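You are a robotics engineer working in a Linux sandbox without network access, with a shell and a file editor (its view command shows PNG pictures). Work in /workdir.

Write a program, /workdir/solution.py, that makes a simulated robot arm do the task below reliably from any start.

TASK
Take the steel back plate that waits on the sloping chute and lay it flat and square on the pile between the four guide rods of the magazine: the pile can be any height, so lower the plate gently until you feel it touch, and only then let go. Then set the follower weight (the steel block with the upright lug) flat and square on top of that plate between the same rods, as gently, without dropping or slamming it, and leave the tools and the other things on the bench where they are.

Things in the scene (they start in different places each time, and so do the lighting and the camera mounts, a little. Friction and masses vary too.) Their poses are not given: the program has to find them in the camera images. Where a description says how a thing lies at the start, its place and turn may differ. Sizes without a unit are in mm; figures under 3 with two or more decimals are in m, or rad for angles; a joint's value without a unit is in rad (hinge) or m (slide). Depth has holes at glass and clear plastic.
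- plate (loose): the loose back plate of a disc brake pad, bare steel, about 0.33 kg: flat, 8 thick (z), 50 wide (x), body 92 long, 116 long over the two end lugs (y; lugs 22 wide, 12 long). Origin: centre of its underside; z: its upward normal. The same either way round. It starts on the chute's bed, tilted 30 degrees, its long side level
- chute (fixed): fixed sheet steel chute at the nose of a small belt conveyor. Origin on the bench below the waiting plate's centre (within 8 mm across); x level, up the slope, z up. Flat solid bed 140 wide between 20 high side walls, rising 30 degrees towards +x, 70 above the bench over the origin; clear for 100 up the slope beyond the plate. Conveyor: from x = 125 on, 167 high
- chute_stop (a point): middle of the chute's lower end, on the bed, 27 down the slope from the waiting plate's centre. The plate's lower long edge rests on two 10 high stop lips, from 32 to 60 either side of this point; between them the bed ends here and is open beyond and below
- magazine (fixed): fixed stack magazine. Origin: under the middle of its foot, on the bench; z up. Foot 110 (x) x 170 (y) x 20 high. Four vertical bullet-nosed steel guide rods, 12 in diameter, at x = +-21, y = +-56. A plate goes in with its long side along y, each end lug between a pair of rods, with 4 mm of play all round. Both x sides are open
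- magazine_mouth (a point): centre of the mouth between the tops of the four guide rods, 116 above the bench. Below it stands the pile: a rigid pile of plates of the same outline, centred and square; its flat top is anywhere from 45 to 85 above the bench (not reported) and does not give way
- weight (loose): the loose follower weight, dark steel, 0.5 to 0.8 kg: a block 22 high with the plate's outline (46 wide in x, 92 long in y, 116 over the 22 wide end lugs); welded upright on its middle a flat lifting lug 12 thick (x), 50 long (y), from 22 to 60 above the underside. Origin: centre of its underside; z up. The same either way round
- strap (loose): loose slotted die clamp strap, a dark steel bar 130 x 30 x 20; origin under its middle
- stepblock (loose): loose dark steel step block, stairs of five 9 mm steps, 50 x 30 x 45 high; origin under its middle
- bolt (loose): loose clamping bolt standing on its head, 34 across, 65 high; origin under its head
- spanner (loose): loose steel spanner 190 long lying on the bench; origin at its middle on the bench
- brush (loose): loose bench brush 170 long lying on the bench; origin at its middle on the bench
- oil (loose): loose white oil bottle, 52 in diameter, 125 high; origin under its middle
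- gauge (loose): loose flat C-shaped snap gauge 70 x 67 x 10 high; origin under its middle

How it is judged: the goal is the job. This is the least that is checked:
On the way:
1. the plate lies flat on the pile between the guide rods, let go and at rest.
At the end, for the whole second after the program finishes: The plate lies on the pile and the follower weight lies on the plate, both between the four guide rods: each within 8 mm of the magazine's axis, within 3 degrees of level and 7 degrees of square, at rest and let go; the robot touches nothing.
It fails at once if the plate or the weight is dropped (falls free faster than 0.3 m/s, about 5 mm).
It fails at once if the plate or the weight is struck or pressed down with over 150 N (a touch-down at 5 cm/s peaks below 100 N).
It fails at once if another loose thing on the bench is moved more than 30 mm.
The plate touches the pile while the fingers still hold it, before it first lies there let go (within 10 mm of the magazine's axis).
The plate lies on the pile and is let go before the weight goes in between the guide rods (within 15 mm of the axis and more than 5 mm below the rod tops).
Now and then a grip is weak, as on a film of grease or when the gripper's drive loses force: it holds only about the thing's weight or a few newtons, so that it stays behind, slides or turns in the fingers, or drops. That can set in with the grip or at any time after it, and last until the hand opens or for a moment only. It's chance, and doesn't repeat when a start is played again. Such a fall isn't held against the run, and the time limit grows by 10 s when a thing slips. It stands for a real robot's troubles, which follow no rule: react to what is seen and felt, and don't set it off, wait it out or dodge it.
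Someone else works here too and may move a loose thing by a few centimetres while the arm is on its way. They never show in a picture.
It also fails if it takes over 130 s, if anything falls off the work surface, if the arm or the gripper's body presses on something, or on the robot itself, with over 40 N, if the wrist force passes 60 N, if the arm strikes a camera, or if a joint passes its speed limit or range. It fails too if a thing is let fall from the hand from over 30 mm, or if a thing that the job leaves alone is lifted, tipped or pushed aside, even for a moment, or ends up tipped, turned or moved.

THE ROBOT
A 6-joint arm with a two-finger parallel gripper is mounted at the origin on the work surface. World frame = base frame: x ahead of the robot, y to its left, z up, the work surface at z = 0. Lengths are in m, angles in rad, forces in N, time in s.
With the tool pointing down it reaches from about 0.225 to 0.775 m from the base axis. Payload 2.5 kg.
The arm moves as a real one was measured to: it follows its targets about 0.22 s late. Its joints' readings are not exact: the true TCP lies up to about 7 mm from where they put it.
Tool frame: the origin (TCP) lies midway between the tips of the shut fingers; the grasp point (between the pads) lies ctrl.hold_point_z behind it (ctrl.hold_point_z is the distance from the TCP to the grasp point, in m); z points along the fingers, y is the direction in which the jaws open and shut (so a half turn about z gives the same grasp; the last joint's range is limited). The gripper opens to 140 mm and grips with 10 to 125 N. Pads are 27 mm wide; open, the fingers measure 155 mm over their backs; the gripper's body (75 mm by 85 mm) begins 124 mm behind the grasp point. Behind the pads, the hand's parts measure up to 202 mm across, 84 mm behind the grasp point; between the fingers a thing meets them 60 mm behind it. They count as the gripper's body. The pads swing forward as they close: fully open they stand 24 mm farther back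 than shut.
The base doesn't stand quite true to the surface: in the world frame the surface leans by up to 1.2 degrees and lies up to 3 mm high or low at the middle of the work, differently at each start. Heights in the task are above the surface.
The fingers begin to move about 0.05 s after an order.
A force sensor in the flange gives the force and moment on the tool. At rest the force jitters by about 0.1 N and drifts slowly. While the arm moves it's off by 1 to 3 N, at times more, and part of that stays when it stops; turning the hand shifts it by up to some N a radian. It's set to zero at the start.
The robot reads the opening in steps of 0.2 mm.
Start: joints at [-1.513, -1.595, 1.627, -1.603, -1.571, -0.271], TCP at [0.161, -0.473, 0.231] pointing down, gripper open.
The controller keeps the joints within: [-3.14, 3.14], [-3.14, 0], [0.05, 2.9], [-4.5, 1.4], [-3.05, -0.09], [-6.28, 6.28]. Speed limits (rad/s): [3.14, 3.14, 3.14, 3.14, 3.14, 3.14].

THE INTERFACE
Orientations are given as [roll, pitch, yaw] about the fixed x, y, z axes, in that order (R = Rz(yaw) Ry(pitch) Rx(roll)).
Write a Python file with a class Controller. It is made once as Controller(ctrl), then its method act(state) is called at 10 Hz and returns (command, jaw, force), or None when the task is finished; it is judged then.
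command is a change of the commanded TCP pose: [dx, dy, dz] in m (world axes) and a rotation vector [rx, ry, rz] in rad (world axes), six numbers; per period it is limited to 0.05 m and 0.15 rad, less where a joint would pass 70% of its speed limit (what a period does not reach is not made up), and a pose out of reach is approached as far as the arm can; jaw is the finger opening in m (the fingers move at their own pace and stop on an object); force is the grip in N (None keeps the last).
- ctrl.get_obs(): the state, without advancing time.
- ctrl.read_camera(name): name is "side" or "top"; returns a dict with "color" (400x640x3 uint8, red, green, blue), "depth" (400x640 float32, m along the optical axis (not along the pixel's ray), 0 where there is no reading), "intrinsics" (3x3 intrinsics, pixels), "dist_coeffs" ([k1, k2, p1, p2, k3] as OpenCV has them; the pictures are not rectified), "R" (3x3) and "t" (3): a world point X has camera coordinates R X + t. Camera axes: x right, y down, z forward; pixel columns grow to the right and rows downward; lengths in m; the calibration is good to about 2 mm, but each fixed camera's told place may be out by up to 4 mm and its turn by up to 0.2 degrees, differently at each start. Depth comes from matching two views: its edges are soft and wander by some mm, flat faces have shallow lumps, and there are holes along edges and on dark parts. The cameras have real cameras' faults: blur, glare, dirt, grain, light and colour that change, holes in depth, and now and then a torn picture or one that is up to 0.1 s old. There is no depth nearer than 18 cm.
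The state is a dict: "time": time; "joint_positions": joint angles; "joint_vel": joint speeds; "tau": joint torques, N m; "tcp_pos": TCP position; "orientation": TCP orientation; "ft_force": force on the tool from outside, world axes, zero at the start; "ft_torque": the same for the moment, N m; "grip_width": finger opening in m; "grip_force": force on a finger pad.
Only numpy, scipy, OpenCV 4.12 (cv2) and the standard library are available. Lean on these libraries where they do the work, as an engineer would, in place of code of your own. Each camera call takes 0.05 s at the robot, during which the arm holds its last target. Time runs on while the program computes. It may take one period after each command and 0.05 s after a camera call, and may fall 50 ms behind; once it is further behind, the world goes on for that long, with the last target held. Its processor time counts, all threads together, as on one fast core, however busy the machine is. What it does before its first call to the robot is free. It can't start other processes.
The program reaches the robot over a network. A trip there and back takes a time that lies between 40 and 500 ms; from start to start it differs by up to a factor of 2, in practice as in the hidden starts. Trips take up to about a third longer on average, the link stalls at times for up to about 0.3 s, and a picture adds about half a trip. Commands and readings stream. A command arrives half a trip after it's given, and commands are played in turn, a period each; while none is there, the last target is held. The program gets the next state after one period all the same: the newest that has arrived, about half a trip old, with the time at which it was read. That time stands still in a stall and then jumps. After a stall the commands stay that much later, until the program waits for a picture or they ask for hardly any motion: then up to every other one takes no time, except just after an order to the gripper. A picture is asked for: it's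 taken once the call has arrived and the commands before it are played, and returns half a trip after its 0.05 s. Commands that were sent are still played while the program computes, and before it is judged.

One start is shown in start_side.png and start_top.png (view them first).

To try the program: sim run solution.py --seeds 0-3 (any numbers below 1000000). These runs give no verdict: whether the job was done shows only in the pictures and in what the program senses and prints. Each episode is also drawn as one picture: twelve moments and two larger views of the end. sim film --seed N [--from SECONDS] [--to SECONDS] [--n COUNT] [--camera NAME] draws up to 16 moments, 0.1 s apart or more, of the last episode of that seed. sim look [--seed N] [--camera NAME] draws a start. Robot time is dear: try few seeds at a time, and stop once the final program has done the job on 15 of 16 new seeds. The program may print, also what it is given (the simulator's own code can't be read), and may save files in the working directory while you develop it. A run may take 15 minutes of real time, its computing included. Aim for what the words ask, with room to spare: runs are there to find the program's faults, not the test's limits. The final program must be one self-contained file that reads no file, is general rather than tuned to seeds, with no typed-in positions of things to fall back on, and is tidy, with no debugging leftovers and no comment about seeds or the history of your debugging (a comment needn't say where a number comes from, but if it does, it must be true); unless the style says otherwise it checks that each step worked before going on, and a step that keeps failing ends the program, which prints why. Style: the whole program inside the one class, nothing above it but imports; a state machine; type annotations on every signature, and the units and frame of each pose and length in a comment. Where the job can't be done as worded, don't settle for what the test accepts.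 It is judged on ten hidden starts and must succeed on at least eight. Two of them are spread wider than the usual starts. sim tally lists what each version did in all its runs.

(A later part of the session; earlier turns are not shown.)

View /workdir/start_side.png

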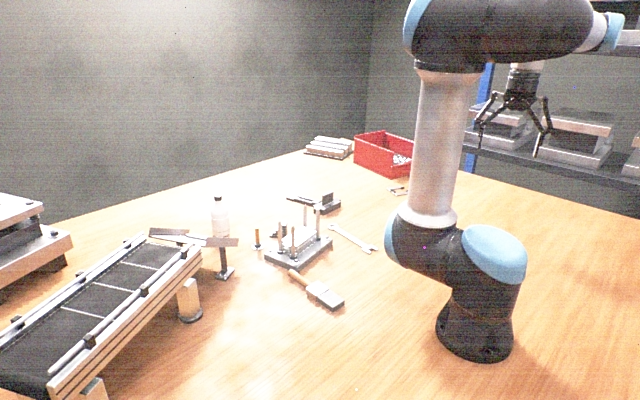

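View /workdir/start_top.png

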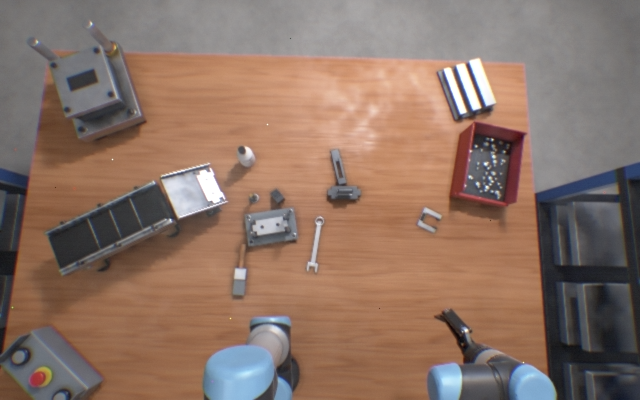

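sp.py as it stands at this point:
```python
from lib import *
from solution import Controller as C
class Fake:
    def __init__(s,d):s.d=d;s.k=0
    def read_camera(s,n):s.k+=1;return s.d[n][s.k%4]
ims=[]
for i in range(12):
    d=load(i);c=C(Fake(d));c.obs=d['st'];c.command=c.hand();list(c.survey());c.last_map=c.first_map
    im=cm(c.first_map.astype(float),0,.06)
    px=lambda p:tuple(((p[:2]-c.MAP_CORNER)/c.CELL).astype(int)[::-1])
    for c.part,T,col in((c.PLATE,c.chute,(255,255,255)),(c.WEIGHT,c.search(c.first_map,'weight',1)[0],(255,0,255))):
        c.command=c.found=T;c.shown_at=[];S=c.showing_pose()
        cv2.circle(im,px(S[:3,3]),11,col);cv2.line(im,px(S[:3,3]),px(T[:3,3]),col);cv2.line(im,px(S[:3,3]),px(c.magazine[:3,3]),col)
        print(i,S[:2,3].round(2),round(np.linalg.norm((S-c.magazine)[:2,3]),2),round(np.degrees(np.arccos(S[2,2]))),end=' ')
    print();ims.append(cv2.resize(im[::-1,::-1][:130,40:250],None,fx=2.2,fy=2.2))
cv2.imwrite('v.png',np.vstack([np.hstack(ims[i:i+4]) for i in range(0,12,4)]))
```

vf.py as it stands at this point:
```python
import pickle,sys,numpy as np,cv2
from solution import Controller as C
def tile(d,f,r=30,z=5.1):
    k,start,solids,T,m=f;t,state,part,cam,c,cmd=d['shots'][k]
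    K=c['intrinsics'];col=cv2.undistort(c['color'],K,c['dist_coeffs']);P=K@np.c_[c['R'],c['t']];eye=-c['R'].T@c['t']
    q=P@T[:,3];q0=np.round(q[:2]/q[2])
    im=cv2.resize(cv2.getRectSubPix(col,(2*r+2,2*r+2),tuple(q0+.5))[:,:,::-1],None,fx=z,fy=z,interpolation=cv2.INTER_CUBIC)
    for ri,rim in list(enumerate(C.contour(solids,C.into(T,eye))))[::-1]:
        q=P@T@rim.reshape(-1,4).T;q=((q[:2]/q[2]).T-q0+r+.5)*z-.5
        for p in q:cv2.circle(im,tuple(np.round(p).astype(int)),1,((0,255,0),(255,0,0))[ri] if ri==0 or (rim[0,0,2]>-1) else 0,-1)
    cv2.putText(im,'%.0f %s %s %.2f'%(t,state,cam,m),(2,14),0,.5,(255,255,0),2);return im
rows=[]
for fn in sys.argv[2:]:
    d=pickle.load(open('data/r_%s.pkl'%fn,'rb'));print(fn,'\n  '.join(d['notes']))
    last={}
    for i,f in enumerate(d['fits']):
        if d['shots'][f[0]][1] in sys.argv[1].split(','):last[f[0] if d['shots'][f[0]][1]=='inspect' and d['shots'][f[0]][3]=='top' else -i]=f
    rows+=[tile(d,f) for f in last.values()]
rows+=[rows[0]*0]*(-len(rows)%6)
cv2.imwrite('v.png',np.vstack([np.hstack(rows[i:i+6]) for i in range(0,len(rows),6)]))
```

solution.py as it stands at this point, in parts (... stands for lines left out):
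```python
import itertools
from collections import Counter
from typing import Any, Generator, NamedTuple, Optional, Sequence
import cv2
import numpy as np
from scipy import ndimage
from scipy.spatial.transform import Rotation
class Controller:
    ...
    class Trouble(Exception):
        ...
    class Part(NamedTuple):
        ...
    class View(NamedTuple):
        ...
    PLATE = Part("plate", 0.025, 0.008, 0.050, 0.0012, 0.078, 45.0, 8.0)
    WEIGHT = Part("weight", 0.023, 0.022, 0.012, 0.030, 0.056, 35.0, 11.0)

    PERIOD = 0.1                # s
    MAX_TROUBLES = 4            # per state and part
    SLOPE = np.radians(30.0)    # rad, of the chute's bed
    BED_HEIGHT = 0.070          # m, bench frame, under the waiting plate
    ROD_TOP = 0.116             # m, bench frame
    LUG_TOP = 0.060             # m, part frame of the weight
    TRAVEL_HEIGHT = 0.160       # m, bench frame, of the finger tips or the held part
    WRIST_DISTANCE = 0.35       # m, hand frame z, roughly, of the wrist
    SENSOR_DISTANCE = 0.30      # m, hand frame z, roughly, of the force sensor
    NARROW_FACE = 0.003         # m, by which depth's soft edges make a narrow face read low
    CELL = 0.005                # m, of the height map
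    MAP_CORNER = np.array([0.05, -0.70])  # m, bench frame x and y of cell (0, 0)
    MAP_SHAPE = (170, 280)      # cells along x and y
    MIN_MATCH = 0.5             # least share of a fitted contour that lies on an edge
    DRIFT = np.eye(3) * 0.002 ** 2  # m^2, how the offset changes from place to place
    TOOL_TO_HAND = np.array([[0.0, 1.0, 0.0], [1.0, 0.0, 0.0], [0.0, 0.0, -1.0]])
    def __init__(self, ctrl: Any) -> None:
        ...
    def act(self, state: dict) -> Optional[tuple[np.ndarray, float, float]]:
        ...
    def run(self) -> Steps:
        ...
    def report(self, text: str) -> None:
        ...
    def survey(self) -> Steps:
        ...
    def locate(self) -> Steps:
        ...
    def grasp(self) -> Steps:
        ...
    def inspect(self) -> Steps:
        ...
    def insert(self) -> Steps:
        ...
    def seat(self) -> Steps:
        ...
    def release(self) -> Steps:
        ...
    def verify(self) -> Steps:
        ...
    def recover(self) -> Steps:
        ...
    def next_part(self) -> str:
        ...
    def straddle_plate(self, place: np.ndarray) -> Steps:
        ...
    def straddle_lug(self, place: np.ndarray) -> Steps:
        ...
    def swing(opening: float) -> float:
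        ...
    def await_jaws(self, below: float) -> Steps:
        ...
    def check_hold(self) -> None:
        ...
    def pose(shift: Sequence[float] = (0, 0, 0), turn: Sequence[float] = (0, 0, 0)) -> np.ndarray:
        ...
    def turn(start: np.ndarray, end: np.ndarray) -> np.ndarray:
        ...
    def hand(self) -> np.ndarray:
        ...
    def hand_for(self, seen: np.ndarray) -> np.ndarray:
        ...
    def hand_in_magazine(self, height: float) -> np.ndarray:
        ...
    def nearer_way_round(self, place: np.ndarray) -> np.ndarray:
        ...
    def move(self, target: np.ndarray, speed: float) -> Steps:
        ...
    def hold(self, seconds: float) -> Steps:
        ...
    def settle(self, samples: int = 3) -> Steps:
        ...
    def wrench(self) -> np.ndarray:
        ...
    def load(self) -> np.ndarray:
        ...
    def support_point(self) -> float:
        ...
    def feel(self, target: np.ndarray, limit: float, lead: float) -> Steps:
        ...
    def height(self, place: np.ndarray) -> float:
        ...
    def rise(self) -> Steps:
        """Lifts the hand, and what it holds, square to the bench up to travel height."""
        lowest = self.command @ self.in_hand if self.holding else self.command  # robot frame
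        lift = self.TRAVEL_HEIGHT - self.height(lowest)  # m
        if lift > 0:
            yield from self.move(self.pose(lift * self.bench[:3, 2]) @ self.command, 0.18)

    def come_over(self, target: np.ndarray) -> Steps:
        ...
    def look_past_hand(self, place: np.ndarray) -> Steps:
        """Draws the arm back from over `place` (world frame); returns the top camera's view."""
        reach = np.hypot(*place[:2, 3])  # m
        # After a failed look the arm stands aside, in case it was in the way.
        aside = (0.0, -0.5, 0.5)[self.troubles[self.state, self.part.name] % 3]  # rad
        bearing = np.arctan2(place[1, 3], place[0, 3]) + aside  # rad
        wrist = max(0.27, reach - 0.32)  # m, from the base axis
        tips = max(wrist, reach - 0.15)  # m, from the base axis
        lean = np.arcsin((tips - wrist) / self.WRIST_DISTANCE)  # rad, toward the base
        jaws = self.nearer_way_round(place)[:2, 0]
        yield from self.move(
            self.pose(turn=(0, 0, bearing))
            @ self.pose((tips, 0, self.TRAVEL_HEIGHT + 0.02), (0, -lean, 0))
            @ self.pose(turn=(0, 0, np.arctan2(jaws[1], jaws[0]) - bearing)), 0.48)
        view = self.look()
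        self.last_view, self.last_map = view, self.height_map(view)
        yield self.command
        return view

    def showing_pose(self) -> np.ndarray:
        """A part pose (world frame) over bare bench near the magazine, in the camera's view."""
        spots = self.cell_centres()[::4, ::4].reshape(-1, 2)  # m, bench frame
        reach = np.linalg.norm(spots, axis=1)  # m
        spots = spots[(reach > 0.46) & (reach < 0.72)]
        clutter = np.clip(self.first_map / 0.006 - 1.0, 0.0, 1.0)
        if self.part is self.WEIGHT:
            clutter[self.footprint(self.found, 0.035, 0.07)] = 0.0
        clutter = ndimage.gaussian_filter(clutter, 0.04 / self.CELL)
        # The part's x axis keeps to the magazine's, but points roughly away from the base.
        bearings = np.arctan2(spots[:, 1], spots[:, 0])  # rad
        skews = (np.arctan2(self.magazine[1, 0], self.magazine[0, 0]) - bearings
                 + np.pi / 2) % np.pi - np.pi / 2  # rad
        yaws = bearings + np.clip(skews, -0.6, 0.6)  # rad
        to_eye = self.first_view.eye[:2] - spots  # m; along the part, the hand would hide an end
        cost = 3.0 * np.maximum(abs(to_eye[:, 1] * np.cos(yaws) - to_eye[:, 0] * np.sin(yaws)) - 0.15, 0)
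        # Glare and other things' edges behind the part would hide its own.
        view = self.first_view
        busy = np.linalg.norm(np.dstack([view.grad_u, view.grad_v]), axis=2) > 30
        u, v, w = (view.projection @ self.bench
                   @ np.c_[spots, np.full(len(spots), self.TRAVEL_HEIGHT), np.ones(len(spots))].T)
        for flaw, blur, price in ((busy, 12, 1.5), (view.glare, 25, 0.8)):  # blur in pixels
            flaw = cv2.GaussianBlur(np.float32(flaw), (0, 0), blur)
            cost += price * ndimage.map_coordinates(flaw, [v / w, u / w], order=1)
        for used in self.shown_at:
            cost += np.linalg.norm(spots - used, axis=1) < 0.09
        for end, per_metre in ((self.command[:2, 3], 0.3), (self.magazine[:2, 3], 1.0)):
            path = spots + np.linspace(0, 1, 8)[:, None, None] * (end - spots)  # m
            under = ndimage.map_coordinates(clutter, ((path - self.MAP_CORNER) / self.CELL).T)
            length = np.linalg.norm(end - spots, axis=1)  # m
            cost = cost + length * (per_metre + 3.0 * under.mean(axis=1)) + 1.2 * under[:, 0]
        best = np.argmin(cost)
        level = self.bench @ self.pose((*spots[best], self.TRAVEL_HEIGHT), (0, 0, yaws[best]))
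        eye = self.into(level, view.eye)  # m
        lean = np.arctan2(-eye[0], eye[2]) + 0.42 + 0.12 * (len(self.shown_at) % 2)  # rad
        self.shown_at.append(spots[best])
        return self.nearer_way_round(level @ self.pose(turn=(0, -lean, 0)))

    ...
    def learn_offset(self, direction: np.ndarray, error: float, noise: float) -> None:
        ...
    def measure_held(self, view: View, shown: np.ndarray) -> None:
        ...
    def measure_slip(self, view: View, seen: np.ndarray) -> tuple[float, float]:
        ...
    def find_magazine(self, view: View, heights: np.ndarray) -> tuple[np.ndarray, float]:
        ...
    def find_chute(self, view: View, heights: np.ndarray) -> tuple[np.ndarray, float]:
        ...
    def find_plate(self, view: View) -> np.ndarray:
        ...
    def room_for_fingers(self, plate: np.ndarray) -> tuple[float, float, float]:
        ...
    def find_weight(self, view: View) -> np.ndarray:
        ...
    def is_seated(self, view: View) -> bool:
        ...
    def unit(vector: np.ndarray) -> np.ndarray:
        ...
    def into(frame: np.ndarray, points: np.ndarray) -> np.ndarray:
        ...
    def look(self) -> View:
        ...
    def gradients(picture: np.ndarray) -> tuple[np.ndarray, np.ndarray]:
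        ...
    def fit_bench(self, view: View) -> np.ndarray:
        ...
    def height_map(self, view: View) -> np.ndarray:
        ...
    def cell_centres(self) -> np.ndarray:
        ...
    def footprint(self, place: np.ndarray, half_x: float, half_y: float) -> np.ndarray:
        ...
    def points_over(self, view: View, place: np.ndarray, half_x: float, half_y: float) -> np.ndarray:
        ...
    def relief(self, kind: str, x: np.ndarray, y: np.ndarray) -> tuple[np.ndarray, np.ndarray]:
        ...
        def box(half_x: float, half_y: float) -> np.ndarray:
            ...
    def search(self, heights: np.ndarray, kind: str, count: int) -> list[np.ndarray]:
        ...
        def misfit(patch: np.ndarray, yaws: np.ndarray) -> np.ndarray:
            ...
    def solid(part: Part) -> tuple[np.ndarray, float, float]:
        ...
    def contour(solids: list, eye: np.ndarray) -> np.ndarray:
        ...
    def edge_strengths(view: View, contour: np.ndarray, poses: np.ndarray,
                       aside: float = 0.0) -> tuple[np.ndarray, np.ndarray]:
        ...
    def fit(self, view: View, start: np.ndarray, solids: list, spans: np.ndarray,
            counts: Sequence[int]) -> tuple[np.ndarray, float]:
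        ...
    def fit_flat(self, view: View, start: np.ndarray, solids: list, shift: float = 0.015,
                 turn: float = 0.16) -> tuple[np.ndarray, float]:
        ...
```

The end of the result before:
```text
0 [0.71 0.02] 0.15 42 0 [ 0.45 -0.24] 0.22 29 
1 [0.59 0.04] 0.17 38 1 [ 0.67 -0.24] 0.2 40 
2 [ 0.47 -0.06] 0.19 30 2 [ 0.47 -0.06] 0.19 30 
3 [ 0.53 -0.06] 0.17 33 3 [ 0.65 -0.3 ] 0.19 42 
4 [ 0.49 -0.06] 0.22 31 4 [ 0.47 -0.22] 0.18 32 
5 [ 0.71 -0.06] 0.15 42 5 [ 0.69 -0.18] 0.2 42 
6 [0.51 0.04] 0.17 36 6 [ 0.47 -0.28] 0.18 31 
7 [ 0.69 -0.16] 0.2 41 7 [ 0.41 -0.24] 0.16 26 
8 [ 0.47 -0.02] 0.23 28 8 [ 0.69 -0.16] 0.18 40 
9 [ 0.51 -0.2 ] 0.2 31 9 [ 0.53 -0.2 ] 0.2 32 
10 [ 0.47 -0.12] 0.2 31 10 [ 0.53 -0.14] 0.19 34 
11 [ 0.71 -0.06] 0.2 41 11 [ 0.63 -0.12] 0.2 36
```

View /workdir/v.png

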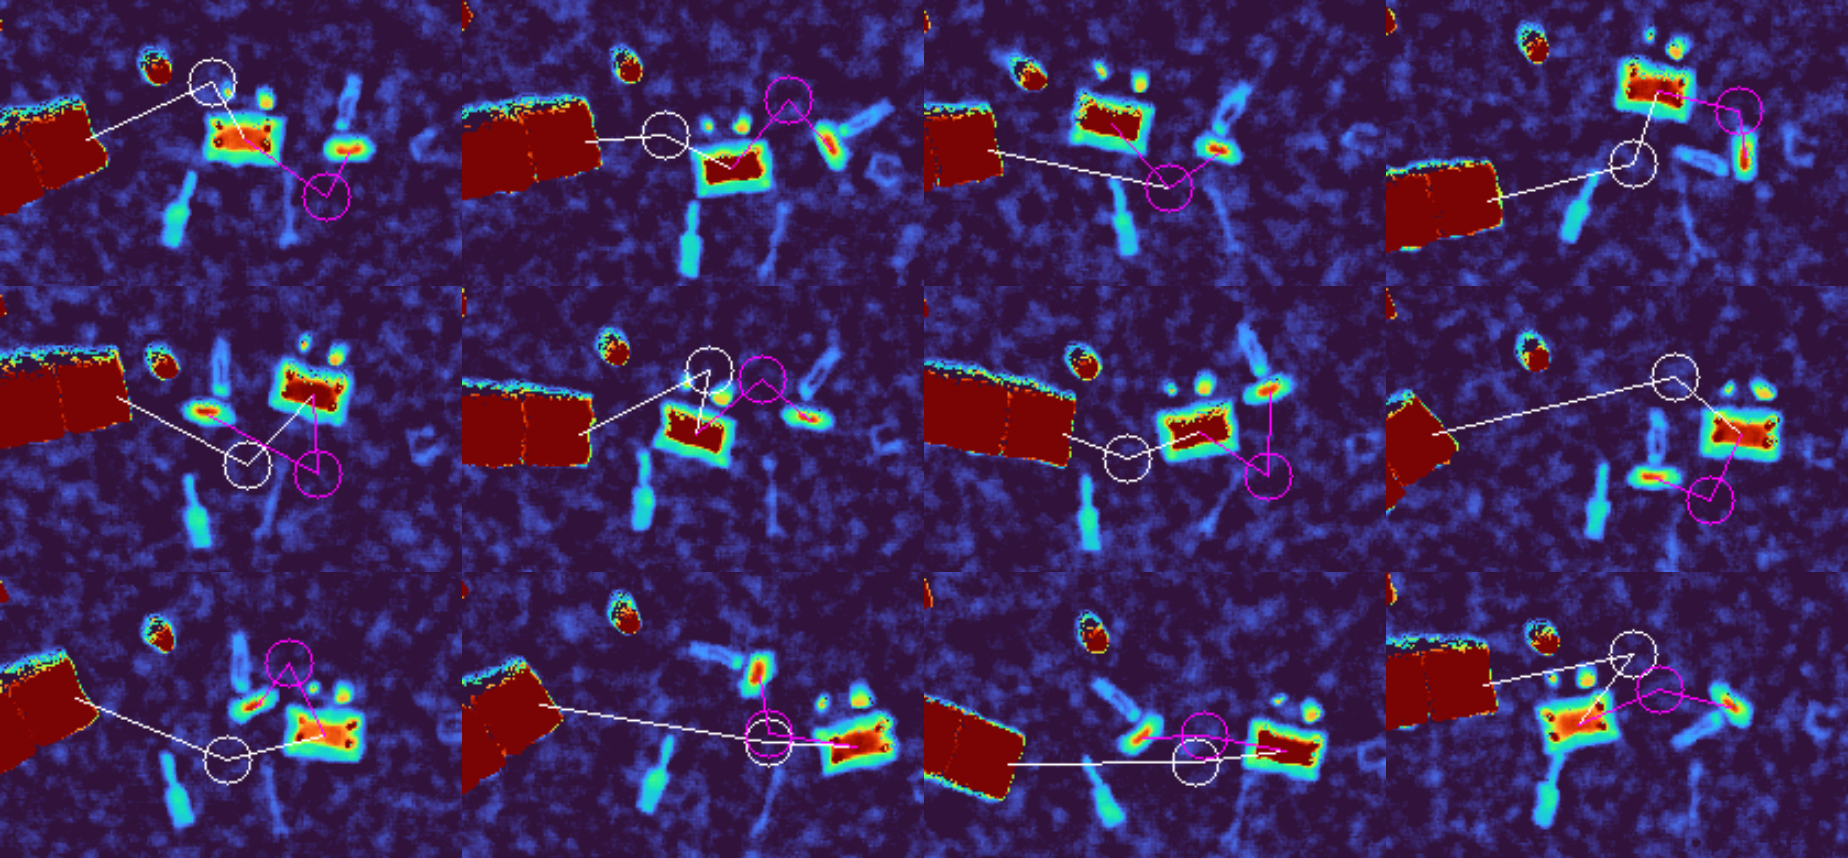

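```bash
cd /workdir; python3 - <<'E'
exec(open('ed.py').read())
sub("        clutter = ndimage.gaussian_filter(clutter, 0.04 / self.CELL)","        clutter += ndimage.maximum_filter(self.first_map > 0.035, 9) & (clutter.astype(bool) | True)\n        clutter = ndimage.gaussian_filter(clutter, 0.04 / self.CELL)")
rep("        clutter = np.clip(self.first_map","        clutter = ndimage.gaussian",'''        heights = self.first_map.copy()  # m
        if self.part is self.WEIGHT:
            heights[self.footprint(self.found, 0.035, 0.07)] = 0.0
        clutter = np.clip(heights / 0.006 - 1.0, 0.0, 1.0) + ndimage.maximum_filter(heights > 0.035, 9)
''')
sub("(reach < 0.72)","(reach < 0.69)")
sub("+ 1.2 * under[:, 0]","+ 0.9 * under[:, 0]")
sub("TRAVEL_HEIGHT = 0.160","TRAVEL_HEIGHT = 0.170")
sub("lift = self.TRAVEL_HEIGHT - self.height(lowest)  # m","lift = self.TRAVEL_HEIGHT - self.height(self.pose(self.offset) @ lowest)  # m")
sub("self.TRAVEL_HEIGHT + 0.02)","self.TRAVEL_HEIGHT + 0.025)")
save()
E
python3 sp.py >/dev/null; mv data/r_* old/; python3 mkdev.py x.txt; for p in "0 22" "1 23" "0 25" "3 26" "4 27" "5 28"; do set -- $p; sed "s/PICK/$1/" dev.py > drop$1_$2.py; sim run drop$1_$2.py --seeds $2 | grep -v "^1 run"; done
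```

View /workdir/v.png

```text
seed 22: ran (58.65 s, 0.36 s of it while the program computed)
  peaks (forces smoothed over 0.04 s; joint_speed as a share of its limit): {'wrist_N': 11.86, 'joint_speed': 0.53}
  printed:
    ('inspect', 'plate', 1.2)
      17.6 s  inspect plate: it slipped out of the fingers
      24.8 s  grasp plate: a finger met something beside the plate
      33.9 s  grasp plate: a finger met something beside the plate
      44.8 s  grasp plate: a finger met something beside the plate
      57.0 s  grasp plate: a finger met something beside the plate
      57.0 s  grasp plate: giving up, this step keeps failing: a finger met something beside the plate
    data/r_113_68.pkl pile 63.3  pile-err []
seed 22 drawn, picture: /workdir/pics/film_51_22.png
seed 23: ran (110.07 s, 0.43 s of it while the program computed)
  peaks (forces smoothed over 0.04 s; joint_speed as a share of its limit): {'wrist_N': 15.45, 'joint_speed': 0.49}
  printed:
    ('insert', 'plate', 0.1)
      26.1 s  insert plate: it slipped out of the fingers
      46.0 s  inspect plate: the camera does not make it out in the hand
      75.6 s  grasp weight: it slipped out of the fingers
     108.5 s  done weight: the plate and the weight lie on the pile
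    data/r_122_2.pkl pile 65.4 25.2 held [0.  2.2 0.7] tilt 0.0 m [0.77, 0.84] | 48.4 held [  0.  -19.8   0.7] tilt 0.0 m [0.92, 0.8] | held: moved 4 m 0.64 | held: moved 9 m 0.60 | 90.9 held [  0.   -1.6 -30. ] tilt 0.0 m [0.81, 0.96] pile-err ['-1.0', '1.6']
seed 23 drawn, picture: /workdir/pics/film_52_23.png
seed 25: ran (91.7 s, 0.32 s of it while the program computed)
  peaks (forces smoothed over 0.04 s; joint_speed as a share of its limit): {'wrist_N': 18.76, 'joint_speed': 0.52}
  printed:
    ('inspect', 'plate', 1.2)
      16.2 s  inspect plate: it slipped out of the fingers
      90.0 s  done weight: the plate and the weight lie on the pile
    data/r_114_62.pkl pile 68.0 39.4 held [ 0.  -3.7  0.7] tilt 0.0 m [0.75, 1.0] | held: moved 3 m 0.50 | 72.0 held [  0.   -0.2 -30. ] tilt 0.0 m [0.82, 0.96] pile-err ['-3.1', '0.3']
seed 25 drawn, picture: /workdir/pics/film_53_25.png
seed 26: ran (74.65 s, 0.32 s of it while the program computed)
  peaks (forces smoothed over 0.04 s; joint_speed as a share of its limit): {'wrist_N': 19.14, 'joint_speed': 0.52}
  printed:
    ('seat', 'plate', 0.2)
      12.2 s  grasp plate: the grip is weak
      37.4 s  seat plate: it slipped out of the fingers
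      40.2 s  locate plate: it has slipped into place on the pile
      73.0 s  done weight: the plate and the weight lie on the pile
    data/r_121_59.pkl pile 65.7 29.7 held [0.  0.9 0.7] tilt 16.8 m [0.54, 0.78] | held: moved 4 m 0.71 | 55.4 held [  0.    0.1 -30. ] tilt 0.0 m [0.91, 0.91] pile-err ['0.4']
seed 26 drawn, picture: /workdir/pics/film_54_26.png
seed 27: ran (91.97 s, 0.38 s of it while the program computed)
  peaks (forces smoothed over 0.04 s; joint_speed as a share of its limit): {'wrist_N': 19.59, 'joint_speed': 0.52}
  printed:
    ('insert', 'weight', 0.6)
      19.3 s  inspect plate: the camera does not make it out in the hand
      55.9 s  insert weight: it slipped out of the fingers
      90.2 s  done weight: the plate and the weight lie on the pile
    data/r_112_4.pkl pile 74.9 22.0 held [ 0.  -2.6  0.7] tilt 0.0 m [0.88, 0.84] | held: moved 2 m 0.71 | 54.3 held [  0.    0.2 -30. ] tilt 0.0 m [0.96, 0.88] | held: moved 115 m 0.71 | 72.8 held [  0.    0.5 -30. ] tilt 0.0 m [0.79, 1.0] pile-err ['-3.2', '2.8']
seed 27 drawn, picture: /workdir/pics/film_55_27.png
seed 28: ran (69.65 s, 0.28 s of it while the program computed)
  peaks (forces smoothed over 0.04 s; joint_speed as a share of its limit): {'wrist_N': 16.08, 'joint_speed': 0.47}
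  printed:
    ('seat', 'weight', 0.5)
      41.6 s  grasp weight: the grip is weak
      65.8 s  seat weight: it slipped out of the fingers
      68.1 s  locate weight: it has slipped into place on the pile
      68.1 s  done weight: the plate and the weight lie on the pile
    data/r_116_4.pkl pile 53.3 14.1 held [0.  4.6 0.7] tilt 0.0 m [0.74, 0.86] | held: moved 2 m 0.46 | held: moved 4 m 0.50 | 57.4 held [  0.   -0.1 -30. ] tilt 0.0 m [1.0, 0.96] pile-err ['3.3']
seed 28 drawn, picture: /workdir/pics/film_56_28.png
```

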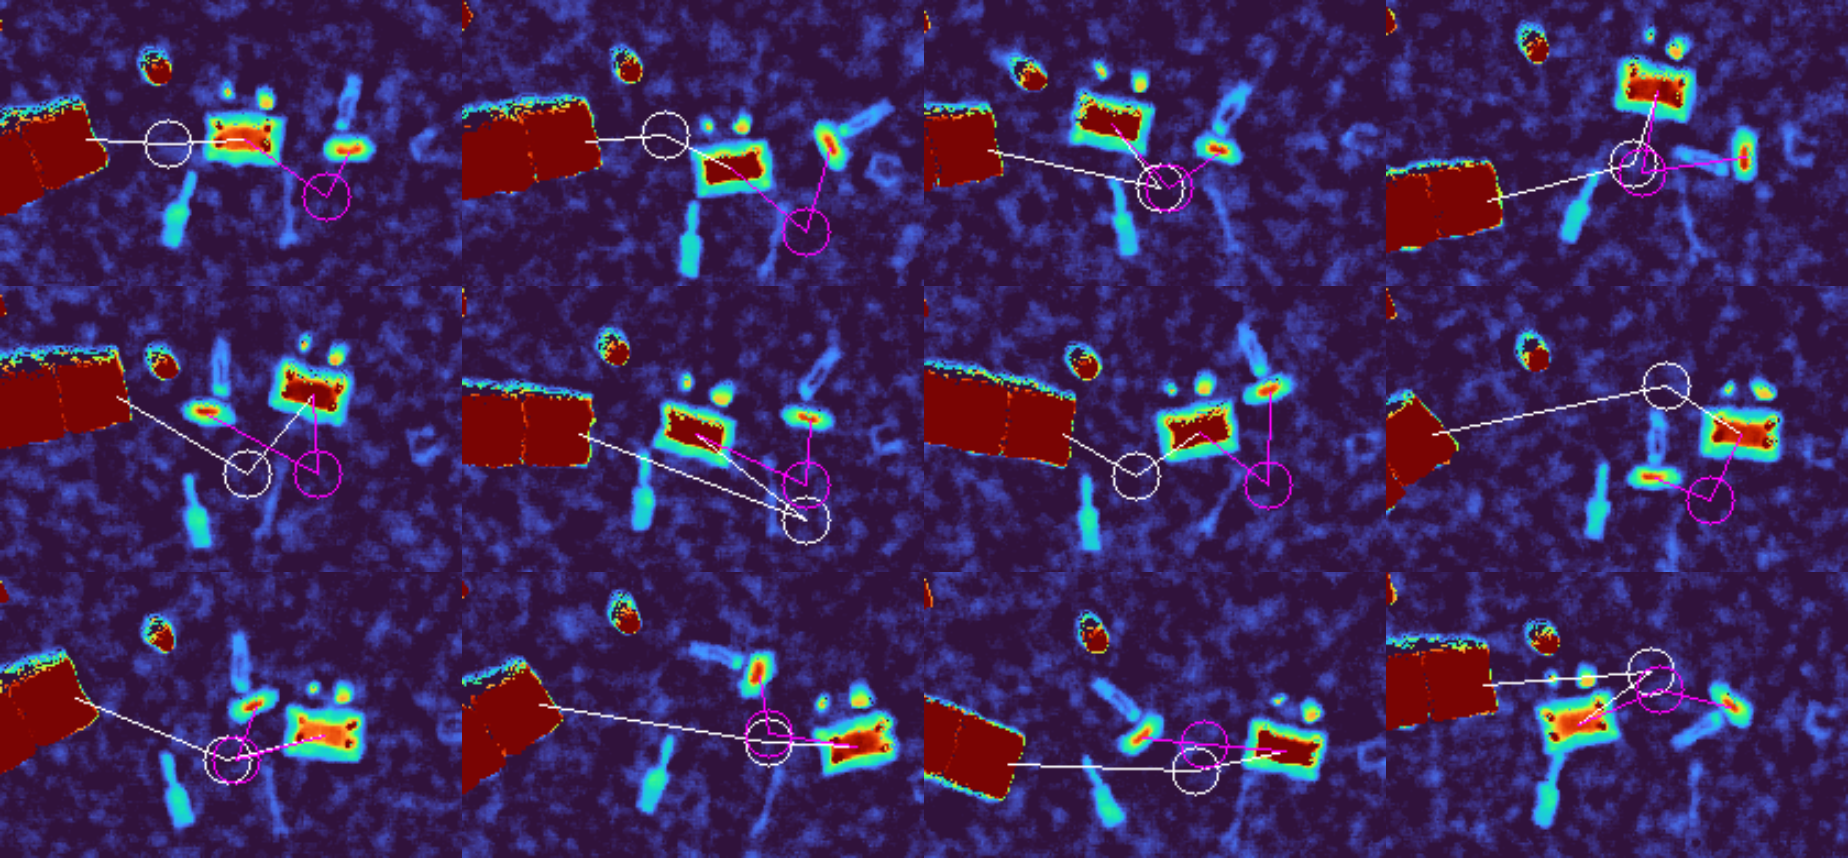

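```bash
cd /workdir; sed -i "s/last\[f\[0\] if d.*\]=f/last[-i]=f/" vf.py; python3 vf.py inspect 121_59 112_4 122_2 >/dev/null; cp v.png v2.png; python3 vf.py locate 113_68 | grep learn; python3 - <<'E'
import pickle,numpy as np
from solution import *
np.set_printoptions(precision=1,suppress=True,linewidth=220)
d=pickle.load(open('data/r_113_68.pkl','rb'))
for k,st,so,T,m in d['fits'][-7::2]+d['fits'][-1:]:
    X=np.linalg.inv(d['bench'])@T;print(k,round(m,2),X[:3,3]*1e3,np.degrees(X[2,:2]))
for f in ('121_59','112_4','122_2'):
  d=pickle.load(open('data/r_%s.pkl'%f,'rb'));seen=set()
  for k,st,so,T,m in d['fits']:
    sh=d['shots'][k]
    if sh[1]=='inspect' and sh[2]=='plate' and k not in seen:
        seen.add(k)
        class F:
            def read_camera(s,n):return sh[4]
        c=Controller(F());v=c.look();p=c.into(T,v.cloud)-(0,0,.008);p=p[(abs(p)<(.017,.06,.045)).all(1)]
        print(f,k,np.array([np.median(p[abs(p[:,1]-y)<.005,2])*1e3 for y in np.arange(-.055,.056,.01)]),[int((abs(p[:,1]-y)<.005).sum()) for y in np.arange(-.055,.056,.01)])
E
```

View /workdir/v2.png

View /workdir/v.png

```text
  12.7 learn [ 0.13 -0.48  0.87] -4.6 -> [-0.6  2.1 -3.9]
3 1.0 [658.2  17.8  -0. ] [-0.  0.]
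4 1.0 [658.8  17.8   0. ] [0. 0.]
5 0.67 [659.3  17.7  -0. ] [-0. -0.]
6 1.0 [658.4  17.9  -0. ] [-0. -0.]
6 1.0 [658.4  17.9  -0. ] [-0. -0.]
121_59 4 [ -9.5   0.7 -39.1 -39.8   nan  31.9   6.9  -1.7  -2.2  -3.2  -9.9 -16.2] [19, 17, 4, 2, 0, 4, 48, 44, 40, 44, 36, 11]
112_4 3 [-13.4 -10.9  -3.8  -0.7  18.4   nan -34.9  33.1   4.7  -3.6 -11.6 -22.9] [12, 28, 40, 41, 20, 0, 2, 16, 34, 33, 29, 3]
112_4 4 [-12.9  -7.8  -2.9   4.6  -1.5 -27.1  29.    2.9  -3.7  -4.4  -8.4 -31.5] [20, 29, 37, 39, 9, 4, 4, 40, 36, 40, 25, 5]
122_2 3 [-28.6 -13.9  -5.   -3.5   6.7  26.6 -21.8 -37.7  16.1  -1.9  -5.9 -15.4] [7, 28, 40, 46, 16, 4, 1, 6, 30, 34, 28, 14]
122_2 5 [-23.7  -7.7  -4.9  -6.   -6.8  -6.2  -3.1   3.4  31.6   nan -22.  -17.5] [4, 28, 43, 40, 40, 45, 44, 16, 1, 0, 8, 10]
122_2 6 [-24.4  -6.5  -5.4  -5.1  -4.7   4.1 -27.2 -20.5  -9.7   2.8  -9.8 -18.4] [13, 29, 36, 39, 41, 34, 4, 3, 5, 34, 29, 8]
numpy/_core/fromnumeric.py:3860: RuntimeWarning: Mean of empty slice.
  return _methods._mean(a, axis=axis, dtype=dtype,
numpy/_core/_methods.py:144: RuntimeWarning: invalid value encountered in scalar divide
  ret = ret.dtype.type(ret / rcount)
```

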